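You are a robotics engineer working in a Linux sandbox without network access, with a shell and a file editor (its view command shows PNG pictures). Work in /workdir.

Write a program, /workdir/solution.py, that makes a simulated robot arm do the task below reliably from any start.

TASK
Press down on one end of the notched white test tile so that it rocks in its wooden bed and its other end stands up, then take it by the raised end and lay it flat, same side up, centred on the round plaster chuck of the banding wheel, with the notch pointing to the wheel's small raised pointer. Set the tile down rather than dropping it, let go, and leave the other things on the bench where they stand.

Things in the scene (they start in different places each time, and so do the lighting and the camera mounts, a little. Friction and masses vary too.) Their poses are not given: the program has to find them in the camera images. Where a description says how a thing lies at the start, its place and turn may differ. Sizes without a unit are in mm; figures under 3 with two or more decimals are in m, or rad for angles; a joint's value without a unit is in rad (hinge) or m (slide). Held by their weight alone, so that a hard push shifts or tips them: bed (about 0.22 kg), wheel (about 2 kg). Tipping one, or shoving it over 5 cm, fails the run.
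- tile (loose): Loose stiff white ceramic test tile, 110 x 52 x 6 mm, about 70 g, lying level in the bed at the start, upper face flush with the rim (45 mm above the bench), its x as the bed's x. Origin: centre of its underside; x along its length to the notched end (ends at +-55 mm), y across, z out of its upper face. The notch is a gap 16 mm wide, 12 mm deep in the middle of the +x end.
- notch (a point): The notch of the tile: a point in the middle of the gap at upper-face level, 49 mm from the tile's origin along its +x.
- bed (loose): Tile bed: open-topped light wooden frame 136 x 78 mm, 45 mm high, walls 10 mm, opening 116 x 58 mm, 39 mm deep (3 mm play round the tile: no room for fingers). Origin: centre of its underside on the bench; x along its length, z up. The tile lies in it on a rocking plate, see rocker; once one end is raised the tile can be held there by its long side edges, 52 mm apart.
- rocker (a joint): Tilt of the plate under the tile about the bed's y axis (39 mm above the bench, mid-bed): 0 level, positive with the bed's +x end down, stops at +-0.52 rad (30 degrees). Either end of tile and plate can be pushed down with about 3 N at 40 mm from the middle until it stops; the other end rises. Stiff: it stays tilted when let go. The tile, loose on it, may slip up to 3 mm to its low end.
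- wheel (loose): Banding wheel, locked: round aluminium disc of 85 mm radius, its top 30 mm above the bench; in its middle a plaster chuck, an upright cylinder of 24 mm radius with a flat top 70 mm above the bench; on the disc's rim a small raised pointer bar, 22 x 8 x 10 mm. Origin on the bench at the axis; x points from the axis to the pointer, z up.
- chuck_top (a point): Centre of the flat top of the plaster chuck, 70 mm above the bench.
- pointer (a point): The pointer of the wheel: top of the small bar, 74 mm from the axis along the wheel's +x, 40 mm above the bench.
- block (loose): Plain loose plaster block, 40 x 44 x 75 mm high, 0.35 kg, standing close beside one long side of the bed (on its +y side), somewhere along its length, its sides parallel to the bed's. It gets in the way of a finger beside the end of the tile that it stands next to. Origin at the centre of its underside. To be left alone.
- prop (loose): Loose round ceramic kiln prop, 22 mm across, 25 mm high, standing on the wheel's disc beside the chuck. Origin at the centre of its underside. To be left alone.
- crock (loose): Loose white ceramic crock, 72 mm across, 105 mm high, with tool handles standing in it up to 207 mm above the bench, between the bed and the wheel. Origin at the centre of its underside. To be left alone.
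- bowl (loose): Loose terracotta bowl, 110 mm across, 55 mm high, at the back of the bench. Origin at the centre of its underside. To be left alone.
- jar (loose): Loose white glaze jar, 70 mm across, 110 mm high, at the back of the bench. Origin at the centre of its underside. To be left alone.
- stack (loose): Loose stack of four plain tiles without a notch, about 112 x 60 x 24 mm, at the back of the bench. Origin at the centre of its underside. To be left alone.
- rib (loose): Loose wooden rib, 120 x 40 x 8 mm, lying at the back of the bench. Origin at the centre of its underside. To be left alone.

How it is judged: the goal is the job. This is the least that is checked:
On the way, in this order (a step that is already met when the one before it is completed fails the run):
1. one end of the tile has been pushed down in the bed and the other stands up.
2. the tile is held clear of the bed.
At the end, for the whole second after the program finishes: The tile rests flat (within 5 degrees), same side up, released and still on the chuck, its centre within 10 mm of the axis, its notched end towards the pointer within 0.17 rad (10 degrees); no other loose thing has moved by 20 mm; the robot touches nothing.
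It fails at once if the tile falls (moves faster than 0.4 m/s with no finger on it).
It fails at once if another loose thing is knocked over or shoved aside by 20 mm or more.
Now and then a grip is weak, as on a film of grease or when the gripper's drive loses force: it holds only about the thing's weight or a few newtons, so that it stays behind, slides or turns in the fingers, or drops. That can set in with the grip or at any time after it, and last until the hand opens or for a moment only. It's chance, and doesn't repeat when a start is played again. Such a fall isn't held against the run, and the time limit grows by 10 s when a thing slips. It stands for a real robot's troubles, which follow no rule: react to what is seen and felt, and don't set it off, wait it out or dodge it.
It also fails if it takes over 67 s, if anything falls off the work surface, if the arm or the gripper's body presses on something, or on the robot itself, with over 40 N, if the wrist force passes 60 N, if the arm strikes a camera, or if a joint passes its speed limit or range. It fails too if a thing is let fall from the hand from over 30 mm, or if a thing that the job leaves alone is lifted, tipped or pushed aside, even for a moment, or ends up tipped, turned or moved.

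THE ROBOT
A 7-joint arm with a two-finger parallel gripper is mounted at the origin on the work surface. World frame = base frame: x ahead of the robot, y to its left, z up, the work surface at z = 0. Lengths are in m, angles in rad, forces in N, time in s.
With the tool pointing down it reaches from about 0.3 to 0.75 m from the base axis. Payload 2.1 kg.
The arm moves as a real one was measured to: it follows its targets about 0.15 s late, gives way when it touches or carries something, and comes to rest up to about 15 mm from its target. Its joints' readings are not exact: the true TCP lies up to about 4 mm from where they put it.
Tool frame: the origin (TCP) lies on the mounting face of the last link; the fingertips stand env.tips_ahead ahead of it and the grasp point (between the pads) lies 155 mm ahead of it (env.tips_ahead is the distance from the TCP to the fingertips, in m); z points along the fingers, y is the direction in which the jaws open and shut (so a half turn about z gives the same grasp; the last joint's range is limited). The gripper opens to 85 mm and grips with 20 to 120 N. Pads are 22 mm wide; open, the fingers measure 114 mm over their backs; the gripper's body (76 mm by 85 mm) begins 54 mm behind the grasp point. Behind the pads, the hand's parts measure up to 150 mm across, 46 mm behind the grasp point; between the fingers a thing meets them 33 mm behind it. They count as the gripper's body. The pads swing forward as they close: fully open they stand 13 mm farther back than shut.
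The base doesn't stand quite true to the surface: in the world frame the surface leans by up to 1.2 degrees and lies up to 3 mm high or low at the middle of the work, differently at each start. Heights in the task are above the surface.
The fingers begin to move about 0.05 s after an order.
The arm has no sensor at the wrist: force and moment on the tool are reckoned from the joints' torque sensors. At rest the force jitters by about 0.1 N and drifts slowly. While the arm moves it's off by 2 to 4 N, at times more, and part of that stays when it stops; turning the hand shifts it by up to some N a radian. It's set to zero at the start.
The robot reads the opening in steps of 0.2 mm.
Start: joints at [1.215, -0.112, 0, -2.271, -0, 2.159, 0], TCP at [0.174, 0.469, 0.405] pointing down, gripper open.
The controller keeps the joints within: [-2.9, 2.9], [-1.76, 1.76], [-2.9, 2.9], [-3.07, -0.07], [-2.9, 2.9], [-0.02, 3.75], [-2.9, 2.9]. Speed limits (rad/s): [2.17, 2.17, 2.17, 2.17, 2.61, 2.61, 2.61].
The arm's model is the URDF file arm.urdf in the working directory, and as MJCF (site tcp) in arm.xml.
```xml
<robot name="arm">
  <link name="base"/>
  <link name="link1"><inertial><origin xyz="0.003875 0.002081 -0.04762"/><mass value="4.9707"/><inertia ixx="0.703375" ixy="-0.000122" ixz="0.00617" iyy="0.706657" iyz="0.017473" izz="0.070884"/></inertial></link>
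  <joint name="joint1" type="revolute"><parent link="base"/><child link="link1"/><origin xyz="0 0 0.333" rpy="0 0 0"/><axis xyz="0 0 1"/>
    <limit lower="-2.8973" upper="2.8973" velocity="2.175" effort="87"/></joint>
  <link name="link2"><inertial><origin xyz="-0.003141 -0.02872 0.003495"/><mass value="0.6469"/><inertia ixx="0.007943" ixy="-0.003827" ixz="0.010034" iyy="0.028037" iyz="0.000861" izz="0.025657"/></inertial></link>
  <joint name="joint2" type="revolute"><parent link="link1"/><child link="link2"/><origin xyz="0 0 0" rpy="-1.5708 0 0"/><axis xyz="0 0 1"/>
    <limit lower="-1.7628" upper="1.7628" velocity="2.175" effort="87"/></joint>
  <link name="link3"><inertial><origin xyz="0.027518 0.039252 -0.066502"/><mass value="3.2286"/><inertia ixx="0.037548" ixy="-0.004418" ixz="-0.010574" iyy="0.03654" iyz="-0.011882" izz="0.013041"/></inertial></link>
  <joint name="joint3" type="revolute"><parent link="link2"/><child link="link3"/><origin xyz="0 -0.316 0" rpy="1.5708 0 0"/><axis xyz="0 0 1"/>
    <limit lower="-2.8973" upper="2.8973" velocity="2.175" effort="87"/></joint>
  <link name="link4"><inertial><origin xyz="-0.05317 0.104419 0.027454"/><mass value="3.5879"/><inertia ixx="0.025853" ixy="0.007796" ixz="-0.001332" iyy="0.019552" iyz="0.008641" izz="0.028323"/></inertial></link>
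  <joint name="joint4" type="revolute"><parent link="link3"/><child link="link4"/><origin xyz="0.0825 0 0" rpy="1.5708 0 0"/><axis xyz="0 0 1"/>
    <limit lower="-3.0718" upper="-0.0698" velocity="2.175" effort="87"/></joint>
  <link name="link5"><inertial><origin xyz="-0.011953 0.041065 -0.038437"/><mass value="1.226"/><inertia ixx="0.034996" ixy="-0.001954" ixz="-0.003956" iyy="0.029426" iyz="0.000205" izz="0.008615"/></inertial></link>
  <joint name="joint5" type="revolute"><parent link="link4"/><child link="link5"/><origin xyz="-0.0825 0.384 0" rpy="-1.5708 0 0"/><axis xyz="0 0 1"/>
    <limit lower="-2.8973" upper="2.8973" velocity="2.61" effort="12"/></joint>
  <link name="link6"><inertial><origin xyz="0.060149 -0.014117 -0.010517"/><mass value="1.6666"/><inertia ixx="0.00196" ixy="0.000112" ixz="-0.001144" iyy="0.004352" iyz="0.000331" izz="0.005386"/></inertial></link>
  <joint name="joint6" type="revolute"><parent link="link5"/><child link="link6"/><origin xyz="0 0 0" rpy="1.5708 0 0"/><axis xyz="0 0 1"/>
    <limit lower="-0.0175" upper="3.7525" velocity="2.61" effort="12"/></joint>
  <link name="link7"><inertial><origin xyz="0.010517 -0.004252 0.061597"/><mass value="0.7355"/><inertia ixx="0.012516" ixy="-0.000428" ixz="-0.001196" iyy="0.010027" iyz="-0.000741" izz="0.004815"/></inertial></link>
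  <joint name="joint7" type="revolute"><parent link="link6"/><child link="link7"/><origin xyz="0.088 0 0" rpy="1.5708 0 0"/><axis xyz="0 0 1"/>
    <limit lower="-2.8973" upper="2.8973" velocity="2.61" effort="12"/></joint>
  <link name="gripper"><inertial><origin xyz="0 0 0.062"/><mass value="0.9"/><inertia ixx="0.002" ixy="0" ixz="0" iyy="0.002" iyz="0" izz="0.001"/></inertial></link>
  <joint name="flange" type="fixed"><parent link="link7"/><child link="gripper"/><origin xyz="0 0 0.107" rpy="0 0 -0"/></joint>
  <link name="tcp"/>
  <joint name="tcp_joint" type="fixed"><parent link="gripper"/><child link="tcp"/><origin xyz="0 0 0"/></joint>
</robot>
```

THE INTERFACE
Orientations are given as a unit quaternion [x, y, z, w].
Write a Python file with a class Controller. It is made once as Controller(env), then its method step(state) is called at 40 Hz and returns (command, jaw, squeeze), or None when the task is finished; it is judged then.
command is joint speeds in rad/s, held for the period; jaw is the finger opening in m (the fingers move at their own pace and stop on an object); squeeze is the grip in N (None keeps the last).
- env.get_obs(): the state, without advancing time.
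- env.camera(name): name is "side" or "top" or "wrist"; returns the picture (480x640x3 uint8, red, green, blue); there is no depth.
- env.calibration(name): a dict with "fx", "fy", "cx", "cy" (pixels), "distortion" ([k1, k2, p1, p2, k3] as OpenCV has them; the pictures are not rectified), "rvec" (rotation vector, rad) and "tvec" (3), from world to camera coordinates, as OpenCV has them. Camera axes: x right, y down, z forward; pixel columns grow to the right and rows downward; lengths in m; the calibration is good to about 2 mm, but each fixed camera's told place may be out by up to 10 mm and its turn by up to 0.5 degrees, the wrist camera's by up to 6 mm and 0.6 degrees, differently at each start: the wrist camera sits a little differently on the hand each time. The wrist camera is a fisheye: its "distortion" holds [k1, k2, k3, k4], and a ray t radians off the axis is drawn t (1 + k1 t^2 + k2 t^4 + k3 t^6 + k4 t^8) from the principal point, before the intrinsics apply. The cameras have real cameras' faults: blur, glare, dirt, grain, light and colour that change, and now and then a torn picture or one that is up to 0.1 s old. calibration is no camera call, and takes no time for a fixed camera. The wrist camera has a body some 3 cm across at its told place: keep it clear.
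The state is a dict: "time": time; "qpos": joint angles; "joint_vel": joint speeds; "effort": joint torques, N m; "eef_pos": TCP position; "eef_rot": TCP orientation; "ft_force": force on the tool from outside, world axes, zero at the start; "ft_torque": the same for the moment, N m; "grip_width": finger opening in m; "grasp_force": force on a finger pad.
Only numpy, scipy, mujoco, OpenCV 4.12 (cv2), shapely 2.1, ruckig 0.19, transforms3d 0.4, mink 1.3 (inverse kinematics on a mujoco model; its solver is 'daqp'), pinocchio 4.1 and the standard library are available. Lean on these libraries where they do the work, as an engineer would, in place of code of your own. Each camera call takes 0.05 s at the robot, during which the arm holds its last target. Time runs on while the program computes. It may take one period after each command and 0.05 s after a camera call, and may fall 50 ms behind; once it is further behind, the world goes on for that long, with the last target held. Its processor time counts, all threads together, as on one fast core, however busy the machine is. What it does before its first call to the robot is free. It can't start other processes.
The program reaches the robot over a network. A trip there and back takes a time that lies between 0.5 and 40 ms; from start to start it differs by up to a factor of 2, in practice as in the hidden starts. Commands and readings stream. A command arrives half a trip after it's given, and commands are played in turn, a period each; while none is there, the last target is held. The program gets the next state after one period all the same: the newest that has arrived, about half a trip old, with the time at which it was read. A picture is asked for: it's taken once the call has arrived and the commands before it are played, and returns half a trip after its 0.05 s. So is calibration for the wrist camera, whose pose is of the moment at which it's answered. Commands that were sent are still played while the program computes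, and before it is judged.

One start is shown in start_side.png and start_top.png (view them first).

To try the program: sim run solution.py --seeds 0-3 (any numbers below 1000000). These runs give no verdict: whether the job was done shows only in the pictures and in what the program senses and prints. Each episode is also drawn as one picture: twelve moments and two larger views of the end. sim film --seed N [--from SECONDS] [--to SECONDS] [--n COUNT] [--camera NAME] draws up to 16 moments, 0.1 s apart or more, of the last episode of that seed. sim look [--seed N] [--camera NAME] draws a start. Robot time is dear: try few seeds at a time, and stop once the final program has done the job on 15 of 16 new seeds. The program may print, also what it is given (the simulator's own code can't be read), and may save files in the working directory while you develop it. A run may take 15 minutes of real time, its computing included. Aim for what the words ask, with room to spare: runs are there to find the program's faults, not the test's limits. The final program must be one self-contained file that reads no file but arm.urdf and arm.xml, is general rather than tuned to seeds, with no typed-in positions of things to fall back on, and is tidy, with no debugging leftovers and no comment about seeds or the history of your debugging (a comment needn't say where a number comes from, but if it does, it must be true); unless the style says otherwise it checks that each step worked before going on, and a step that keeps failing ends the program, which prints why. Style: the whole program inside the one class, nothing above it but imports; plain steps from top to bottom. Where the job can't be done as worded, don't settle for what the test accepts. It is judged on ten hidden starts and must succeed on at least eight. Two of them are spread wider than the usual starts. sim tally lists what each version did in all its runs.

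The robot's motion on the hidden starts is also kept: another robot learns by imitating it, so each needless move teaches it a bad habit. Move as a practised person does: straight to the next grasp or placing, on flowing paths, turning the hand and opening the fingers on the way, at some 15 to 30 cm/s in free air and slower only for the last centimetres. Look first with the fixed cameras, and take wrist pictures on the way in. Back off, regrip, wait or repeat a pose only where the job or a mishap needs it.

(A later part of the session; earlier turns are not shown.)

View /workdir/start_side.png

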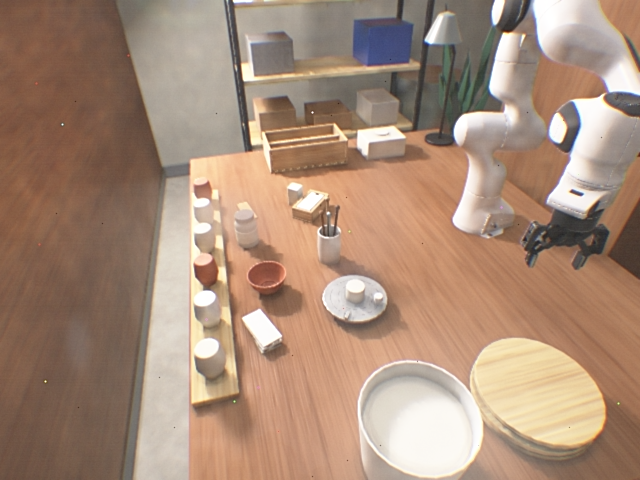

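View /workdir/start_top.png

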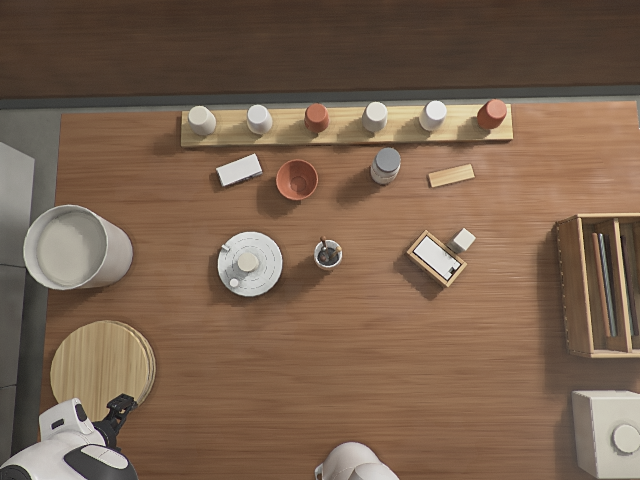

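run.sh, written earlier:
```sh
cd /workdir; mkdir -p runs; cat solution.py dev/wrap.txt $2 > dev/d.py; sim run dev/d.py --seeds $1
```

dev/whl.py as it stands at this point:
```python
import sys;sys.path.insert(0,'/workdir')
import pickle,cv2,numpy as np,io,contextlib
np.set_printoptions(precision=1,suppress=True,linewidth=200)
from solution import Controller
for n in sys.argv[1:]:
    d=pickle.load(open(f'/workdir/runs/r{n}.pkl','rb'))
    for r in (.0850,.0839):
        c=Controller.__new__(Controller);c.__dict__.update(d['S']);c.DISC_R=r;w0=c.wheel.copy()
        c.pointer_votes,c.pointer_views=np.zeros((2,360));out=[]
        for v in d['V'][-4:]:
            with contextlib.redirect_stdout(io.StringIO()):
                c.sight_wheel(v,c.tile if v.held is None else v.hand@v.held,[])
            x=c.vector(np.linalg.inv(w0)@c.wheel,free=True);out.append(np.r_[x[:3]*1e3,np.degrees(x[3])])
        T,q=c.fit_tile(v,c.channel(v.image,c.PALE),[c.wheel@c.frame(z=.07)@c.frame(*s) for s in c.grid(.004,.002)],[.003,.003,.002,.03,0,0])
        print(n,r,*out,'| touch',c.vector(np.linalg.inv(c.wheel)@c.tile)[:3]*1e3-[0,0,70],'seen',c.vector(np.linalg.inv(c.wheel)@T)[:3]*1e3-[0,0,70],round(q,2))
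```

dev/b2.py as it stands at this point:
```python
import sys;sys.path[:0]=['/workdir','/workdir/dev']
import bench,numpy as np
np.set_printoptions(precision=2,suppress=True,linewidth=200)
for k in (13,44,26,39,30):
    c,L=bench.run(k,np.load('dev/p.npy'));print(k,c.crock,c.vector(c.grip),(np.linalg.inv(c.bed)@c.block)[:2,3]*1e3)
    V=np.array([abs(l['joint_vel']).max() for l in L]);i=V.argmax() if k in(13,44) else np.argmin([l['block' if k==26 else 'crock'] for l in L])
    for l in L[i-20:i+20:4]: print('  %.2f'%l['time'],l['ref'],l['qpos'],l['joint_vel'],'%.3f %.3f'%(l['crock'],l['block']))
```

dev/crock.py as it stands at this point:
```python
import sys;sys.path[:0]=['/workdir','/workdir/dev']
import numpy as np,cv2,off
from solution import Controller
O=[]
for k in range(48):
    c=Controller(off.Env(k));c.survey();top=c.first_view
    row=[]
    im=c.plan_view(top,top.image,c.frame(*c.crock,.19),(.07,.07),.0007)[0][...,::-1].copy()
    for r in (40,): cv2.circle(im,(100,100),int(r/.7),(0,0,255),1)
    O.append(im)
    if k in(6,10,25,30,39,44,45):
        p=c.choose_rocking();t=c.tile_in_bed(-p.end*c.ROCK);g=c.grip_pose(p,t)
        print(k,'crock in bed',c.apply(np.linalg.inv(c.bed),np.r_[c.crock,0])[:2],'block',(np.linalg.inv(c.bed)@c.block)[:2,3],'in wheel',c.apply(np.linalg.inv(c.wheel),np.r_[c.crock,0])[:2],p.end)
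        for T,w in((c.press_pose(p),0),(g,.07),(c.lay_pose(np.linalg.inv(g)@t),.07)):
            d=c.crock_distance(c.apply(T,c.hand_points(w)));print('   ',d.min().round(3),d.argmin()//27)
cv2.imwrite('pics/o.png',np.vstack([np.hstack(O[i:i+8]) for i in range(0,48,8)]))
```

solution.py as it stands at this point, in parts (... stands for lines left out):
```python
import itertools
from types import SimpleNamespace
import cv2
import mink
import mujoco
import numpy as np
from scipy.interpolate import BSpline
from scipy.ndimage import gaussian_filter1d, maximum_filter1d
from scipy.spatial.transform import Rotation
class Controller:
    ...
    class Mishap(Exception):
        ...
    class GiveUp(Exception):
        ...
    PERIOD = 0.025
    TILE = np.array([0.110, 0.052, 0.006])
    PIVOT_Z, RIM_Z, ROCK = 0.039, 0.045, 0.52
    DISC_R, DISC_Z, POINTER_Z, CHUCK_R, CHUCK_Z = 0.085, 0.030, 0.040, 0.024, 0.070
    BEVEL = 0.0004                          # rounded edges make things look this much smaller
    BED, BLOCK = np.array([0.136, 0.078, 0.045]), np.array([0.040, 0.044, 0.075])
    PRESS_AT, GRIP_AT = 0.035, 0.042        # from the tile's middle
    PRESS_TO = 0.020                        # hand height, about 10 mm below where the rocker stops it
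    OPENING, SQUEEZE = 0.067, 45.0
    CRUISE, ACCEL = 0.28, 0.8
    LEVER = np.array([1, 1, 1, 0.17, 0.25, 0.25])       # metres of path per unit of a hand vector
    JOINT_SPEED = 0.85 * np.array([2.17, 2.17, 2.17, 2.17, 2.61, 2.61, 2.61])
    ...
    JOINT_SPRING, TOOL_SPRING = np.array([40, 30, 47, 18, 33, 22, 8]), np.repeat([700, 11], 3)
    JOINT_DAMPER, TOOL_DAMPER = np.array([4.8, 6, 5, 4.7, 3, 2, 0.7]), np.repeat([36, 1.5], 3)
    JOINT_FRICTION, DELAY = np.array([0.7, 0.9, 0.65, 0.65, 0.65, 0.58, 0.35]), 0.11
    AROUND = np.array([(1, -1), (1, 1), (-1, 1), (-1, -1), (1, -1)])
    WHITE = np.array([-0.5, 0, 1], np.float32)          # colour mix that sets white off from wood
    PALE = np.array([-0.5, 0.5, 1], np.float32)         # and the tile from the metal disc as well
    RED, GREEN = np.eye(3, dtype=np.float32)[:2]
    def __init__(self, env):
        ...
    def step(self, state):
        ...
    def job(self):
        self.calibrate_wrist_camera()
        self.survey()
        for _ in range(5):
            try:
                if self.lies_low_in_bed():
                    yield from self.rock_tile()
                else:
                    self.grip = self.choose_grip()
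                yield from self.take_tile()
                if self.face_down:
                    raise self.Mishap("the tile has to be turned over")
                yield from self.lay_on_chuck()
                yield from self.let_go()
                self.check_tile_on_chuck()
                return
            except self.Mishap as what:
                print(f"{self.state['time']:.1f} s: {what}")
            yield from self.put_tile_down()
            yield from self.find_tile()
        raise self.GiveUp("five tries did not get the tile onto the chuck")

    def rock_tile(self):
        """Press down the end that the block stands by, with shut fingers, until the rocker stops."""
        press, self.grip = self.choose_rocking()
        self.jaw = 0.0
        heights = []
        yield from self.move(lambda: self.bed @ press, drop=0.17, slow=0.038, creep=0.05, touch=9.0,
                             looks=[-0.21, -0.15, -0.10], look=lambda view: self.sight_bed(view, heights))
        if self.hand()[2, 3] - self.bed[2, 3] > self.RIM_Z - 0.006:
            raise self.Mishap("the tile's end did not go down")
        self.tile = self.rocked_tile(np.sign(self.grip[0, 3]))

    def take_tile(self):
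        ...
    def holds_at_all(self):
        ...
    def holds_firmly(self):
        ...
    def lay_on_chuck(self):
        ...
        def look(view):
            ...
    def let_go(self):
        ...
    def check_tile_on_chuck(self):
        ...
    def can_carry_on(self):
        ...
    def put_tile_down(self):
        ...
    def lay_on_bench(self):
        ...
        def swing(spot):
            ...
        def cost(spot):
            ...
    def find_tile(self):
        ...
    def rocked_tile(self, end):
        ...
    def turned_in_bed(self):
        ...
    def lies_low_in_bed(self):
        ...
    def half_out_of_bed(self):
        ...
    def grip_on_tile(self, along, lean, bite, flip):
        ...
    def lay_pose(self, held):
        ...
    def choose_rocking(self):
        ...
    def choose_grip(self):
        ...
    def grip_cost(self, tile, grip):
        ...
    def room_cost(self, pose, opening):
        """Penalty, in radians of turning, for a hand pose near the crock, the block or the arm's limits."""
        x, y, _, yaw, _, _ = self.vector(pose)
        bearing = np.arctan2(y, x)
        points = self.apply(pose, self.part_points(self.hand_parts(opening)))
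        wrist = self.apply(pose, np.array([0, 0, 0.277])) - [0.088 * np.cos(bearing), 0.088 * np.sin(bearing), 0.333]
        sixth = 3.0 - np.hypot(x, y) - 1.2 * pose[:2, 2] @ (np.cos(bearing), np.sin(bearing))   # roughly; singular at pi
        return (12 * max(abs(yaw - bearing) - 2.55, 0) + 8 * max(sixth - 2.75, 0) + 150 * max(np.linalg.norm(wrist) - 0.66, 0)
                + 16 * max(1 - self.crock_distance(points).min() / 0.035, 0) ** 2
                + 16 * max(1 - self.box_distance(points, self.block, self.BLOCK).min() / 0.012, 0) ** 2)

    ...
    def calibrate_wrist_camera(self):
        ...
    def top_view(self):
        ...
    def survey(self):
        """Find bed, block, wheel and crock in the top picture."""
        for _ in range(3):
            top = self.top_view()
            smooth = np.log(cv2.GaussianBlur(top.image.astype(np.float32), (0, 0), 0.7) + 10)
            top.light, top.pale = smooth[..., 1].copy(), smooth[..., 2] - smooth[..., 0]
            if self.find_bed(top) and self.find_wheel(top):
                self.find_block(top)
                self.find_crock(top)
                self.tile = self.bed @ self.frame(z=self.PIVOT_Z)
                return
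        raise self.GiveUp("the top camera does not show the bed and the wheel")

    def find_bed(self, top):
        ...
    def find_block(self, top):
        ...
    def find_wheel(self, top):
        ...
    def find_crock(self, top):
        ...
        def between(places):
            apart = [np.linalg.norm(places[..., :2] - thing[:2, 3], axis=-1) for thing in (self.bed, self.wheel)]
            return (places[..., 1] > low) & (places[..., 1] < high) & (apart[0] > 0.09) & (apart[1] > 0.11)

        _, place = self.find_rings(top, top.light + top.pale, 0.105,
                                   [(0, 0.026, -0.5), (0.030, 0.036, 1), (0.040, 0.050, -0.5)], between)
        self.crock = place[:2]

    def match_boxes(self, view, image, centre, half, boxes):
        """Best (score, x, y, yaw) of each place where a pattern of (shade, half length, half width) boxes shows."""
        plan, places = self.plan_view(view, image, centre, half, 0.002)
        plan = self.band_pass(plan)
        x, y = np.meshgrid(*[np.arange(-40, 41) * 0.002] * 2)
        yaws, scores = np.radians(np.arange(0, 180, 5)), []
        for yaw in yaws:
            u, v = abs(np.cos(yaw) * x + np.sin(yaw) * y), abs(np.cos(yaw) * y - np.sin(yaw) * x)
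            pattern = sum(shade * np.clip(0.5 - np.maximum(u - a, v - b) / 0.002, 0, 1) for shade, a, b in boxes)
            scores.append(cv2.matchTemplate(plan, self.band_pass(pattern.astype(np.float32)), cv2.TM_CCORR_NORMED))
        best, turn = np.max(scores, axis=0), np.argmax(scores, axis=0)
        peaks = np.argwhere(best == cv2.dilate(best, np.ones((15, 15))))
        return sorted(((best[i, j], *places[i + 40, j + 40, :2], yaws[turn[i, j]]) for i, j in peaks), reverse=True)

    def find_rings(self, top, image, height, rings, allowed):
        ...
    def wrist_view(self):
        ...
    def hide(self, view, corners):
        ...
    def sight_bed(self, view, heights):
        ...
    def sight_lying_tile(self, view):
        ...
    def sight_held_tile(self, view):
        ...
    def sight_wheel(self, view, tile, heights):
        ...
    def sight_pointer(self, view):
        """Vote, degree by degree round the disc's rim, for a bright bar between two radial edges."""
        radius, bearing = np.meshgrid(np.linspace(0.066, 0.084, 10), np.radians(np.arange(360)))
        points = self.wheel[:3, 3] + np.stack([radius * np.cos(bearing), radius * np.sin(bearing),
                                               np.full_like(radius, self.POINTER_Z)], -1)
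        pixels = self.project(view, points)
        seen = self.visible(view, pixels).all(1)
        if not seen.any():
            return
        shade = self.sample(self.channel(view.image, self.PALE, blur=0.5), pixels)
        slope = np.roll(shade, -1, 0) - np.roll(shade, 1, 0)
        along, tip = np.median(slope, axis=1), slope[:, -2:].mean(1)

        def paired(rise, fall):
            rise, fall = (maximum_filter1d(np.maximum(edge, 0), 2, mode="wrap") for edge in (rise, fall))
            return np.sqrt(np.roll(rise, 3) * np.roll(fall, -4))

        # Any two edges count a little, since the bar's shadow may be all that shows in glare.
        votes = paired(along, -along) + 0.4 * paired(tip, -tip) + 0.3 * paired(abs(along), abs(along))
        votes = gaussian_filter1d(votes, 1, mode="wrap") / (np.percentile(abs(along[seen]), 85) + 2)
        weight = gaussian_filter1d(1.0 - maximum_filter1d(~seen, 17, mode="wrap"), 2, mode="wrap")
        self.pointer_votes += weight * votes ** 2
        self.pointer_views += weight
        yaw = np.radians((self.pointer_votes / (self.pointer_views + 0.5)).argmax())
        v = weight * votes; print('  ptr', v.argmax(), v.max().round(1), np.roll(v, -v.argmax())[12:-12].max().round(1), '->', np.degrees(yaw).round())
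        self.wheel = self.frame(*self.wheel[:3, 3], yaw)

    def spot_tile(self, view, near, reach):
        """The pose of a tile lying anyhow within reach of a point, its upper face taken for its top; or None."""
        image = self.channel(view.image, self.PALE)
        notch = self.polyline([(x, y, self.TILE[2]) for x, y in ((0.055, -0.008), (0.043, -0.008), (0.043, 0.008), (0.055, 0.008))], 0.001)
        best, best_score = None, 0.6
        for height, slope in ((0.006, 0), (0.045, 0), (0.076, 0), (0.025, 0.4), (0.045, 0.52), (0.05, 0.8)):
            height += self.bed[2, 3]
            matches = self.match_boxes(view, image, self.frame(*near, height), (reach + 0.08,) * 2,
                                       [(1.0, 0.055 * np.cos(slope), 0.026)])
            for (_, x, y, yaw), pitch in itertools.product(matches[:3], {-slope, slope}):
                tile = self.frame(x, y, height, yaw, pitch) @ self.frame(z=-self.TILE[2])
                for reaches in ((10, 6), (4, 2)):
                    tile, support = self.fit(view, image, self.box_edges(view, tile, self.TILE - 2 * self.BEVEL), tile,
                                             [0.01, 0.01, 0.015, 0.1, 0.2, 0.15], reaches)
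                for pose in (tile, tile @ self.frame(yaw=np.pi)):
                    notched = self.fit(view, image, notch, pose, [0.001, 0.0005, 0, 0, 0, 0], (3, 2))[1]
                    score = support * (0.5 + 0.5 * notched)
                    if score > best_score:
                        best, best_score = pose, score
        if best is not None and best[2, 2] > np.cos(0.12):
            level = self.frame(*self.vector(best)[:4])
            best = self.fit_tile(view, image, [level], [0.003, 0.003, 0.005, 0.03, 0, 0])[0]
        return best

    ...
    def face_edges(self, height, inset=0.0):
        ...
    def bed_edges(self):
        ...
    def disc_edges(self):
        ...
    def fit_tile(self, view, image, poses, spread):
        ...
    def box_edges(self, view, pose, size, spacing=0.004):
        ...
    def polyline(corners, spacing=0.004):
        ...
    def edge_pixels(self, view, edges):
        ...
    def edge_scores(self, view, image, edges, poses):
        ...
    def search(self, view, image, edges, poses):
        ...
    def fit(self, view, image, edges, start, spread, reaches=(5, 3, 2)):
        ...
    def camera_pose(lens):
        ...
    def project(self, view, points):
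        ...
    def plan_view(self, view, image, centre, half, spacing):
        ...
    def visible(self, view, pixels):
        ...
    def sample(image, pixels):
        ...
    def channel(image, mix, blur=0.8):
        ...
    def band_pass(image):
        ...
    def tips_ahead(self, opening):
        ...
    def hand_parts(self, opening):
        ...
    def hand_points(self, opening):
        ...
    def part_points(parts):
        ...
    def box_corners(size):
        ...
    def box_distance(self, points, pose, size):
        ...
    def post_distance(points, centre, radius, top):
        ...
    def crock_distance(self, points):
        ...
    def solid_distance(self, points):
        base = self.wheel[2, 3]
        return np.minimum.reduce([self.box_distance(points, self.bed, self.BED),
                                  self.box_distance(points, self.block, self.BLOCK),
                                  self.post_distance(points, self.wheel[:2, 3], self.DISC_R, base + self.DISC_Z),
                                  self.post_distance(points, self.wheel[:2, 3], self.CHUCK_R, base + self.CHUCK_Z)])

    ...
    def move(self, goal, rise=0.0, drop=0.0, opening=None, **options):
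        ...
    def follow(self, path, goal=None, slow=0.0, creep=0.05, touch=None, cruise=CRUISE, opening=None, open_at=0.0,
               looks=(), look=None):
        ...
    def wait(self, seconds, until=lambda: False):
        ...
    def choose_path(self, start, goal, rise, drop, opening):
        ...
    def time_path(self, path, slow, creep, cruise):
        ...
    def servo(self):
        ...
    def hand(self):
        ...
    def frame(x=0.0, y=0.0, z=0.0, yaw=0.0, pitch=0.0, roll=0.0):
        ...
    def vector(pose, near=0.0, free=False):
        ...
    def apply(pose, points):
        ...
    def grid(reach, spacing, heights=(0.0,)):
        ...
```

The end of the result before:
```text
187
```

```bash
cd /workdir && python - <<'E'
s=open('solution.py').read()
old=s[s.index("        seen = self.visible(view, pixels).all(1)"):s.index("        def paired(rise, fall):")]
new='''        shown = self.visible(view, pixels)
        seen = shown[:, 4:].all(1)
        if not seen.any():
            return
        shade = self.sample(self.channel(view.image, self.PALE, blur=0.5), pixels)
        slope = np.roll(shade, -1, 0) - np.roll(shade, 1, 0)
        along = np.where(shown.all(1), np.median(slope, axis=1), np.median(slope[:, 4:], axis=1))
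        tip = slope[:, -2:].mean(1)

'''
s=s.replace(old,new)
s=s.replace('''weight = gaussian_filter1d(1.0 - maximum_filter1d(~seen, 17, mode="wrap"), 2, mode="wrap")''','''weight = gaussian_filter1d(1.0 - maximum_filter1d(~seen, 11, mode="wrap"), 1, mode="wrap")''')
open('solution.py','w').write(s)
E
cat > dev/whl.py <<'E'
import sys;sys.path.insert(0,'/workdir')
import pickle,cv2,numpy as np,io,contextlib
from solution import Controller
for n in sys.argv[1:]:
    d=pickle.load(open(f'/workdir/runs/r{n}.pkl','rb'))
    c=Controller.__new__(Controller);c.__dict__.update(d['S']);y0=np.degrees(c.vector(c.wheel)[3])%360;print(n,round(y0),end=': ')
    for v in d['V'][-4:]:
        c.pointer_votes,c.pointer_views=np.zeros((2,360))
        with contextlib.redirect_stdout(io.StringIO()): c.sight_wheel(v,c.tile if v.held is None else v.hand@v.held,[])
        x=np.sqrt(c.pointer_votes);print('%4d %.1f %.1f |'%((x.argmax()-y0+180)%360-180,x.max(),np.roll(x,-x.argmax())[12:-12].max()),end=' ')
    print()
E
python dev/whl.py 4 5 6 7 8 9 10 11 12 13 14 15
```

```text
4 194:    5 10.8 1.4 |   56 1.4 1.3 |   56 1.7 1.5 |    5 14.7 1.6 | 
5 195:    0 5.0 0.6 |   62 0.9 0.8 |   38 1.3 1.3 |    1 11.6 1.2 | 
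6 236:    0 14.4 1.4 |   -1 17.4 2.3 |   73 3.7 1.3 |   73 3.6 2.0 | 
7 239:    5 8.9 1.3 |    6 5.6 0.6 |   42 1.2 1.0 |    4 12.0 1.0 | 
8 194:    5 9.6 1.2 |    7 1.9 1.2 |   69 1.5 1.4 |    5 16.1 1.4 | 
9 190:   14 1.0 0.6 |    5 7.6 1.7 |    6 6.7 1.9 |    6 7.5 1.5 | 
10 299:  141 1.2 1.0 |  105 1.5 1.0 |    0 5.6 1.1 |    0 7.8 1.6 | 
11 314: -144 1.4 0.9 |  -55 1.4 1.2 |  -54 1.4 1.3 |    0 11.2 1.0 | 
12 115:    0 10.8 0.6 |    0 7.4 0.8 |    1 7.2 0.7 |    1 2.7 1.0 | 
13 219:   93 1.0 0.9 |  -75 1.1 1.0 |  -75 1.2 1.0 |    0 7.5 1.1 | 
14 274:  -24 2.2 1.3 |  -49 1.2 1.0 | -102 1.2 1.1 |  -12 8.3 1.4 | 
15 284:  143 0.8 0.7 |  -79 1.2 1.1 |  111 1.4 1.2 |    0 11.5 1.6 |
```

```bash
cd /workdir && python - <<'E'
s=open('solution.py').read()
s=s.replace("""        self.survey()
        for _ in range(5):
""","""        self.survey()
        if not self.pointer_is_clear():
            yield from self.pass_over_wheel()
        for _ in range(5):
""")
s=s.replace('''    def rock_tile(self):
''','''    def pass_over_wheel(self):
        """Where glare hides the pointer from the top camera, go by the wheel for a closer look."""
        heights = []
        yaw = np.clip(self.ref[3], *np.arctan2(self.wheel[1, 3], self.wheel[0, 3]) + np.array([-2.3, 2.3]))
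        for height, shift in ((0.25, 0.09), (0.24, 0.0)):
            over = self.frame(*self.wheel[:2, 3], height, yaw) @ self.frame(shift)
            yield from self.move(lambda: over, rise=0.005, drop=0.005)
            self.sight_wheel(self.wrist_view(), self.tile, heights)
            if self.pointer_is_clear():
                return
        print("The pointer shows only faintly; going by the likeliest place.")

    def rock_tile(self):
''',1)
s=s.replace('''    def spot_tile(self''','''    def pointer_is_clear(self):
        strength = np.sqrt(self.pointer_votes / np.maximum(self.pointer_views, 1))
        return strength.max() - np.roll(strength, -strength.argmax())[12:-12].max() > 1.3

    def spot_tile(self''',1)
open('solution.py','w').write(s)
E
cat > dev/jar.py <<'E'
import sys;sys.path[:0]=['/workdir','/workdir/dev']
import numpy as np,io,contextlib,off,cv2
from solution import Controller
class K(Controller):
    def find_crock(s,top): s.top=top;super().find_crock(top)
O=[]
for k in range(72):
    with contextlib.redirect_stdout(io.StringIO()): c=K(off.Env(k));c.survey()
    top=c.top
    def ok(p): return (p[...,0]>.6)&(p[...,0]<.81)&(abs(p[...,1])<.45)&(np.linalg.norm(p[...,:2]-c.wheel[:2,3],axis=-1)>.12)&(np.linalg.norm(p[...,:2]-c.bed[:2,3],axis=-1)>.08)&(np.linalg.norm(p[...,:2]-c.crock,axis=-1)>.07)
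    sc,p=c.find_rings(top,top.pale,.11,[(0,.028,1),(.038,.050,-1)],ok)
    press,grip=c.choose_rocking();tile=c.rocked_tile(np.sign(grip[0,3]))
    d=[min(c.post_distance(c.apply(c.frame(z=z)@T,c.hand_points(w)),p,.035,.11).min() for z in (0,.03)) for T,w in ((c.bed@press,0),(tile@grip,.067),(c.lay_pose(np.linalg.inv(grip)),.067))]
    print(k,round(float(sc),2),p[:2].round(2),c.bed[:2,3].round(2),np.round(np.array(d)*1e3)) if min(d)<.06 else 0
    u=c.project(top,p);im=top.image[...,::-1].copy()
    for q in c.project(top,p+.035*np.array([[np.cos(a),np.sin(a),0] for a in np.arange(0,6.28,.5)])): cv2.circle(im,tuple(np.int32(q.round())),0,(0,0,255),-1)
    O.append(cv2.resize(cv2.getRectSubPix(im,(70,70),(float(u[0]),float(u[1]))),None,fx=1.6,fy=1.6))
cv2.imwrite('pics/o.png',np.vstack([np.hstack(O[i:i+12]) for i in range(0,72,12)]))
E
python dev/jar.py
```

View /workdir/pics/o.png

```text
9 0.4 [ 0.72 -0.3 ] [ 0.61 -0.24] [ 40.  21. 410.]
18 0.43 [ 0.76 -0.29] [ 0.64 -0.2 ] [ 73.  43. 403.]
22 0.39 [ 0.78 -0.12] [ 0.64 -0.19] [ 98.  59. 430.]
39 0.32 [ 0.74 -0.24] [ 0.65 -0.15] [ 54.  40. 273.]
55 0.43 [ 0.77 -0.15] [ 0.62 -0.14] [ 57.  56. 478.]
58 0.39 [ 0.74 -0.16] [ 0.62 -0.23] [ 25.  76. 265.]
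60 0.4 [ 0.8  -0.11] [ 0.7 -0.2] [ 69.  30. 342.]
61 0.37 [ 0.78 -0.16] [ 0.63 -0.13] [ 39.  50. 319.]
```

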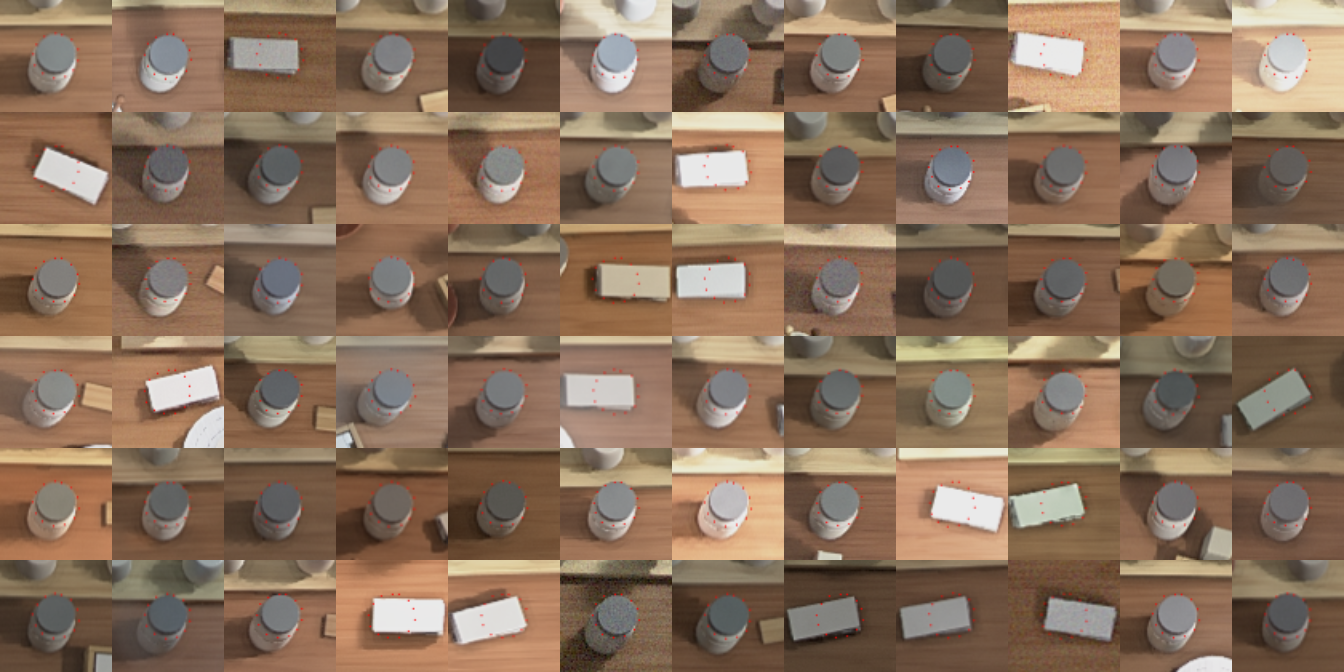

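```bash
cd /workdir && python - <<'E'
s=open('solution.py').read()
s=s.replace("""                self.find_crock(top)
""","""                self.find_crock(top)
                self.find_jar(top)
""")
s=s.replace('''    def match_boxes(self''','''    def find_jar(self, top):
        """A round grey lid at the back of the bench."""
        def behind(places):
            apart = [np.linalg.norm(places[..., :2] - thing[:2, 3], axis=-1) for thing in (self.bed, self.wheel)]
            return (abs(places[..., 0] - 0.73) < 0.08) & (abs(places[..., 1]) < 0.45) & (apart[0] > 0.08) & (apart[1] > 0.12)

        _, place = self.find_rings(top, top.pale - 0.15 * top.light, 0.110, [(0, 0.028, 1), (0.038, 0.050, -1)], behind)
        self.jar = place[:2]

    def match_boxes(self''',1)
s=s.replace("""                + 16 * max(1 - self.box_distance(points, self.block""","""                + 16 * max(1 - self.post_distance(points, self.jar, 0.035, 0.110).min() / 0.025, 0) ** 2
                + 16 * max(1 - self.box_distance(points, self.block""")
s=s.replace("""                                  self.box_distance(points, self.block, self.BLOCK),
""","""                                  self.box_distance(points, self.block, self.BLOCK),
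                                  self.post_distance(points, self.jar, 0.035, 0.110),
""")
open('solution.py','w').write(s)
E
sed -i 's/^    sc,p=c.find_rings.*/    sc,p=0,np.r_[c.jar,.11]/' dev/jar.py; python dev/jar.py
```

View /workdir/pics/o.png

```text
39 0.0 [ 0.74 -0.24] [ 0.65 -0.15] [ 53.  38. 271.]
41 0.0 [ 0.81 -0.15] [0.61 0.34] [356. 393.  30.]
55 0.0 [ 0.77 -0.15] [ 0.62 -0.14] [ 57.  56. 478.]
58 0.0 [ 0.74 -0.16] [ 0.62 -0.23] [ 26.  77. 267.]
60 0.0 [ 0.8  -0.11] [ 0.7 -0.2] [ 70.  31. 340.]
61 0.0 [ 0.78 -0.16] [ 0.63 -0.13] [ 39.  50. 319.]
```

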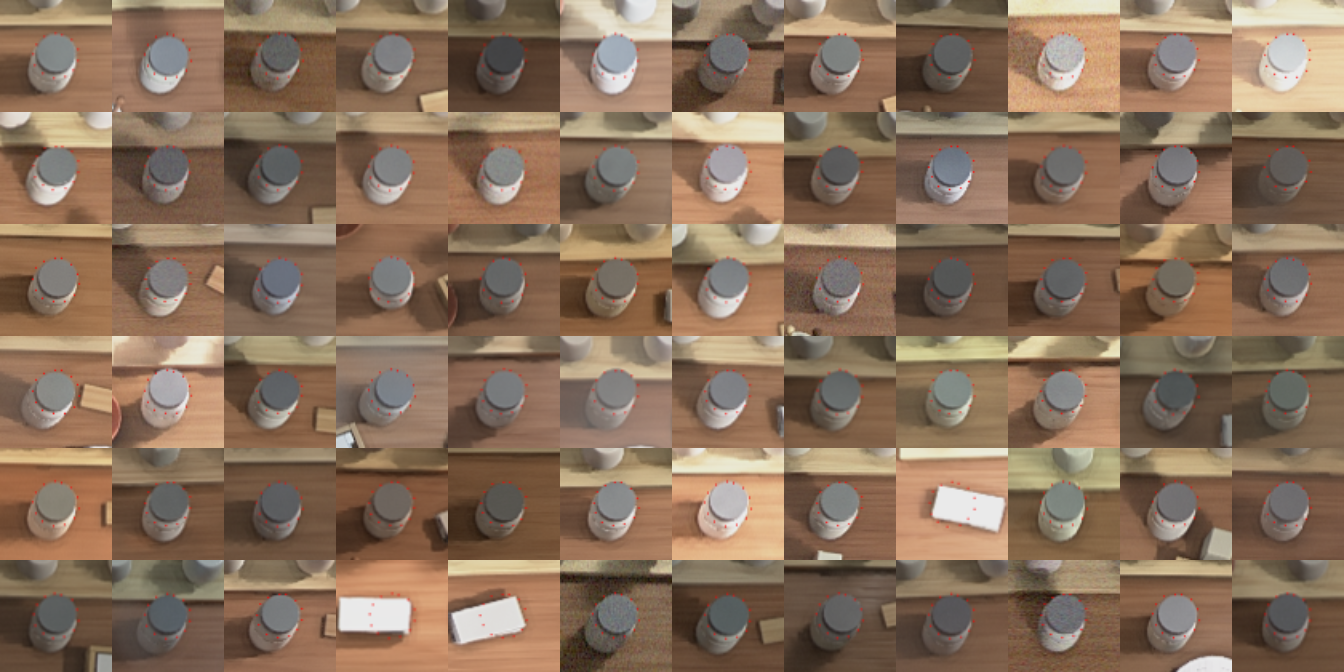

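```bash
cd /workdir && sed -i 's/top.pale - 0.15 \* top.light/top.pale - 0.22 * top.light/' solution.py && sh dev/run.sh 39 | grep -v '^    held\|^    bed'; echo "0.05193,0.25,9,0" > dev/mode; sh dev/run.sh 26 dev/inj.txt | grep -v '^    bed\|ptr'; echo "0.058,0.75,0.3,0" > dev/mode; sh dev/run.sh 41 dev/inj.txt| grep -v '^    bed\|ptr'
```

```text
seed 39: ran (17.58 s, 0.72 s of it while the program computed)
  peaks (forces smoothed over 0.04 s; joint_speed as a share of its limit): {'wrist_N': 13.07, 'joint_speed': 0.71}
  printed:
      ptr 274 1.8 1.5 -> 274.0
    wheel [ 0.5728  0.1645  0.0052 -1.501   0.      0.    ] 0.9807692307692307
      ptr 327 3.0 1.3 -> 327.0
    wheel [ 0.5723  0.1638  0.0045 -0.576   0.      0.    ] 1.0
      ptr 261 8.7 2.5 -> 261.0
    lying [-0.0068  0.0054 -0.0003 -0.0078 -0.0024 -0.    ] 0.9821428571428571
    lying [ 0.0038 -0.0003 -0.0007 -0.0002 -0.0004  0.    ] 0.9318181818181818
    wheel [ 0.5706  0.1625  0.0068 -1.7279  0.      0.    ] 1.0
      ptr 248 1.3 1.0 -> 261.0
    wheel [ 0.571   0.1634  0.0085 -1.7279  0.      0.    ] 1.0
      ptr 184 1.1 1.1 -> 261.0
    wheel [ 0.5702  0.1648  0.0037 -1.7279  0.      0.    ] 0.9206349206349206
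      ptr 159 1.3 1.0 -> 261.0
    wheel [ 0.57    0.1649  0.0041 -1.7279  0.      0.    ] 0.9298245614035088
      ptr 262 9.3 1.0 -> 262.0
    final [-0.0023  0.0009  0.0004 -0.0326  0.      0.    ] 0.5148514851485149
    The tile was set down on the chuck, but the last picture is too poor to confirm it.
    log 16
seed 39 drawn, picture: /workdir/pics/film_19_39.png
1 run
seed 26: ran (29.85 s, 3.04 s of it while the program computed)
  peaks (forces smoothed over 0.04 s; joint_speed as a share of its limit): {'wrist_N': 13.84, 'joint_speed': 0.81}
  printed:
    lying [ 0.0056 -0.001  -0.002   0.0023  0.0048 -0.    ] 1.0
    lying [-0.0058  0.0005 -0.0001  0.0038 -0.0029  0.    ] 1.0
    6.6 s: the grip has given way
    found [ 0.7319  0.2682  0.035  -1.2511  0.0077 -0.4182] True
    13.9 s: the hand has bumped into something
    Giving up: the tile is nowhere to be seen
    log 17
seed 26 drawn, picture: /workdir/pics/film_20_26.png
1 run
seed 41: ran (40.99 s, 1.72 s of it while the program computed)
  peaks (forces smoothed over 0.04 s; joint_speed as a share of its limit): {'wrist_N': 15.33, 'joint_speed': 0.51}
  printed:
    lying [ 0.0016 -0.0022 -0.0012 -0.0051  0.0018  0.    ] 0.9310344827586207
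    lying [ 0.0004  0.0001 -0.001  -0.0001  0.0016  0.    ] 0.9318181818181818
    held [ 0.0115 -0.0003 -0.0003 -0.0001 -0.0071  0.    ] 0.9 6.338299455313847 5.7271749562230605 False
    7.7 s: the grip has given way
    found [0.627  0.3059 0.0246 2.1027 0.     0.    ] False
    lying [ 0.0095  0.0087  0.0004 -0.0047  0.0024  0.    ] 0.7931034482758621
    lying [ 0.0041  0.0014 -0.0001 -0.0104 -0.0003  0.    ] 0.6268656716417911
    held [ 0.0012 -0.0001  0.0024 -0.0017 -0.0628  0.0001] 0.7407407407407407 3.8356338500976563 2.9866732083834133 False
    held [ 0.001   0.0002  0.0027 -0.0018 -0.059   0.0001] 0.7037037037037037 3.146287727355957 2.697763883150541 False
    held [ 0.0008  0.0001  0.0026 -0.002  -0.0609  0.0001] 0.7777777777777778 4.023444366455078 3.220659696138822 False
    held [ 0.0009  0.      0.0025 -0.0018 -0.0626  0.0001] 0.5925925925925926 3.982006072998047 3.0819085928109975 False
    held [ 0.0006  0.0001  0.0027 -0.0018 -0.0565  0.0001] 0.7037037037037037 3.205080032348633 2.4522279592660756 False
    wheel [ 0.6393 -0.1915  0.0104  0.6632  0.      0.    ] 0.9416666666666667
    held [ 0.0047  0.0001  0.0029 -0.0013 -0.058   0.0001] 0.5384615384615384 2.118214225769043 1.5943462665264423 False
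    wheel [ 0.6403 -0.1935  0.0105  0.6632  0.      0.    ] 0.9555555555555556
    held [-0.0458 -0.0001  0.0393  3.1413 -1.3942 -3.1413] 0.6732673267326733 2.3956785202026367 1.5462331771850586 True
    held [-0.001   0.0001 -0.0001 -0.0007 -0.0041 -0.    ] 0.6732673267326733 2.34522705078125 2.34522705078125 False
    24.7 s: the tile has turned in the fingers
    found [ 0.4754 -0.3329  0.0136  0.6473  0.      0.    ] False
    lying [-0.001  -0.0031 -0.      0.0037 -0.0011 -0.    ] 0.5252525252525253
    lying [ 0.0005  0.0001 -0.0019  0.0021 -0.0009  0.    ] 1.0
    held [-0.0004 -0.0001  0.0045  0.0005  0.1128  0.0001] 0.5641025641025641 3.8454034328460693 2.4686427116394043 True
    held [ 0.0001  0.0002 -0.0001  0.0001 -0.0149  0.    ] 0.5526315789473685 3.871432304382324 3.871432304382324 False
    held [ 0.0001  0.0003 -0.0002  0.0003 -0.0137 -0.    ] 0.5789473684210527 3.9327926635742188 3.9327926635742188 False
    held [ 0.      0.0003  0.0002  0.0005 -0.0151  0.    ] 0.5394736842105263 3.845503807067871 3.845503807067871 False
    held [-0.      0.0002  0.0005  0.0004 -0.0183 -0.    ] 0.5657894736842105 3.4617555141448975 3.4617555141448975 False
    wheel [ 0.6407 -0.1906  0.0085  0.6632  0.      0.    ] 1.0
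    held [ 0.0004  0.0002 -0.0002  0.0018 -0.0118  0.    ] 0.5849056603773585 3.8903894424438477 3.8903894424438477 False
    wheel [ 0.6425 -0.1891  0.007   0.6632  0.      0.    ] 1.0
    held [ 0.0005  0.0003  0.0001  0.0008 -0.0147  0.    ] 0.5584415584415584 2.9132676124572754 2.9132676124572754 False
    wheel [ 0.6409 -0.1899  0.0047  0.6632  0.      0.    ] 0.9577464788732394
    wheel [ 0.6407 -0.19    0.0078  0.6632  0.      0.    ] 0.946236559139785
    final [ 0.0001  0.0014  0.0021 -0.0404  0.      0.    ] 0.9292929292929293
    log 18
seed 41 drawn, picture: /workdir/pics/film_21_41.png
1 run
```

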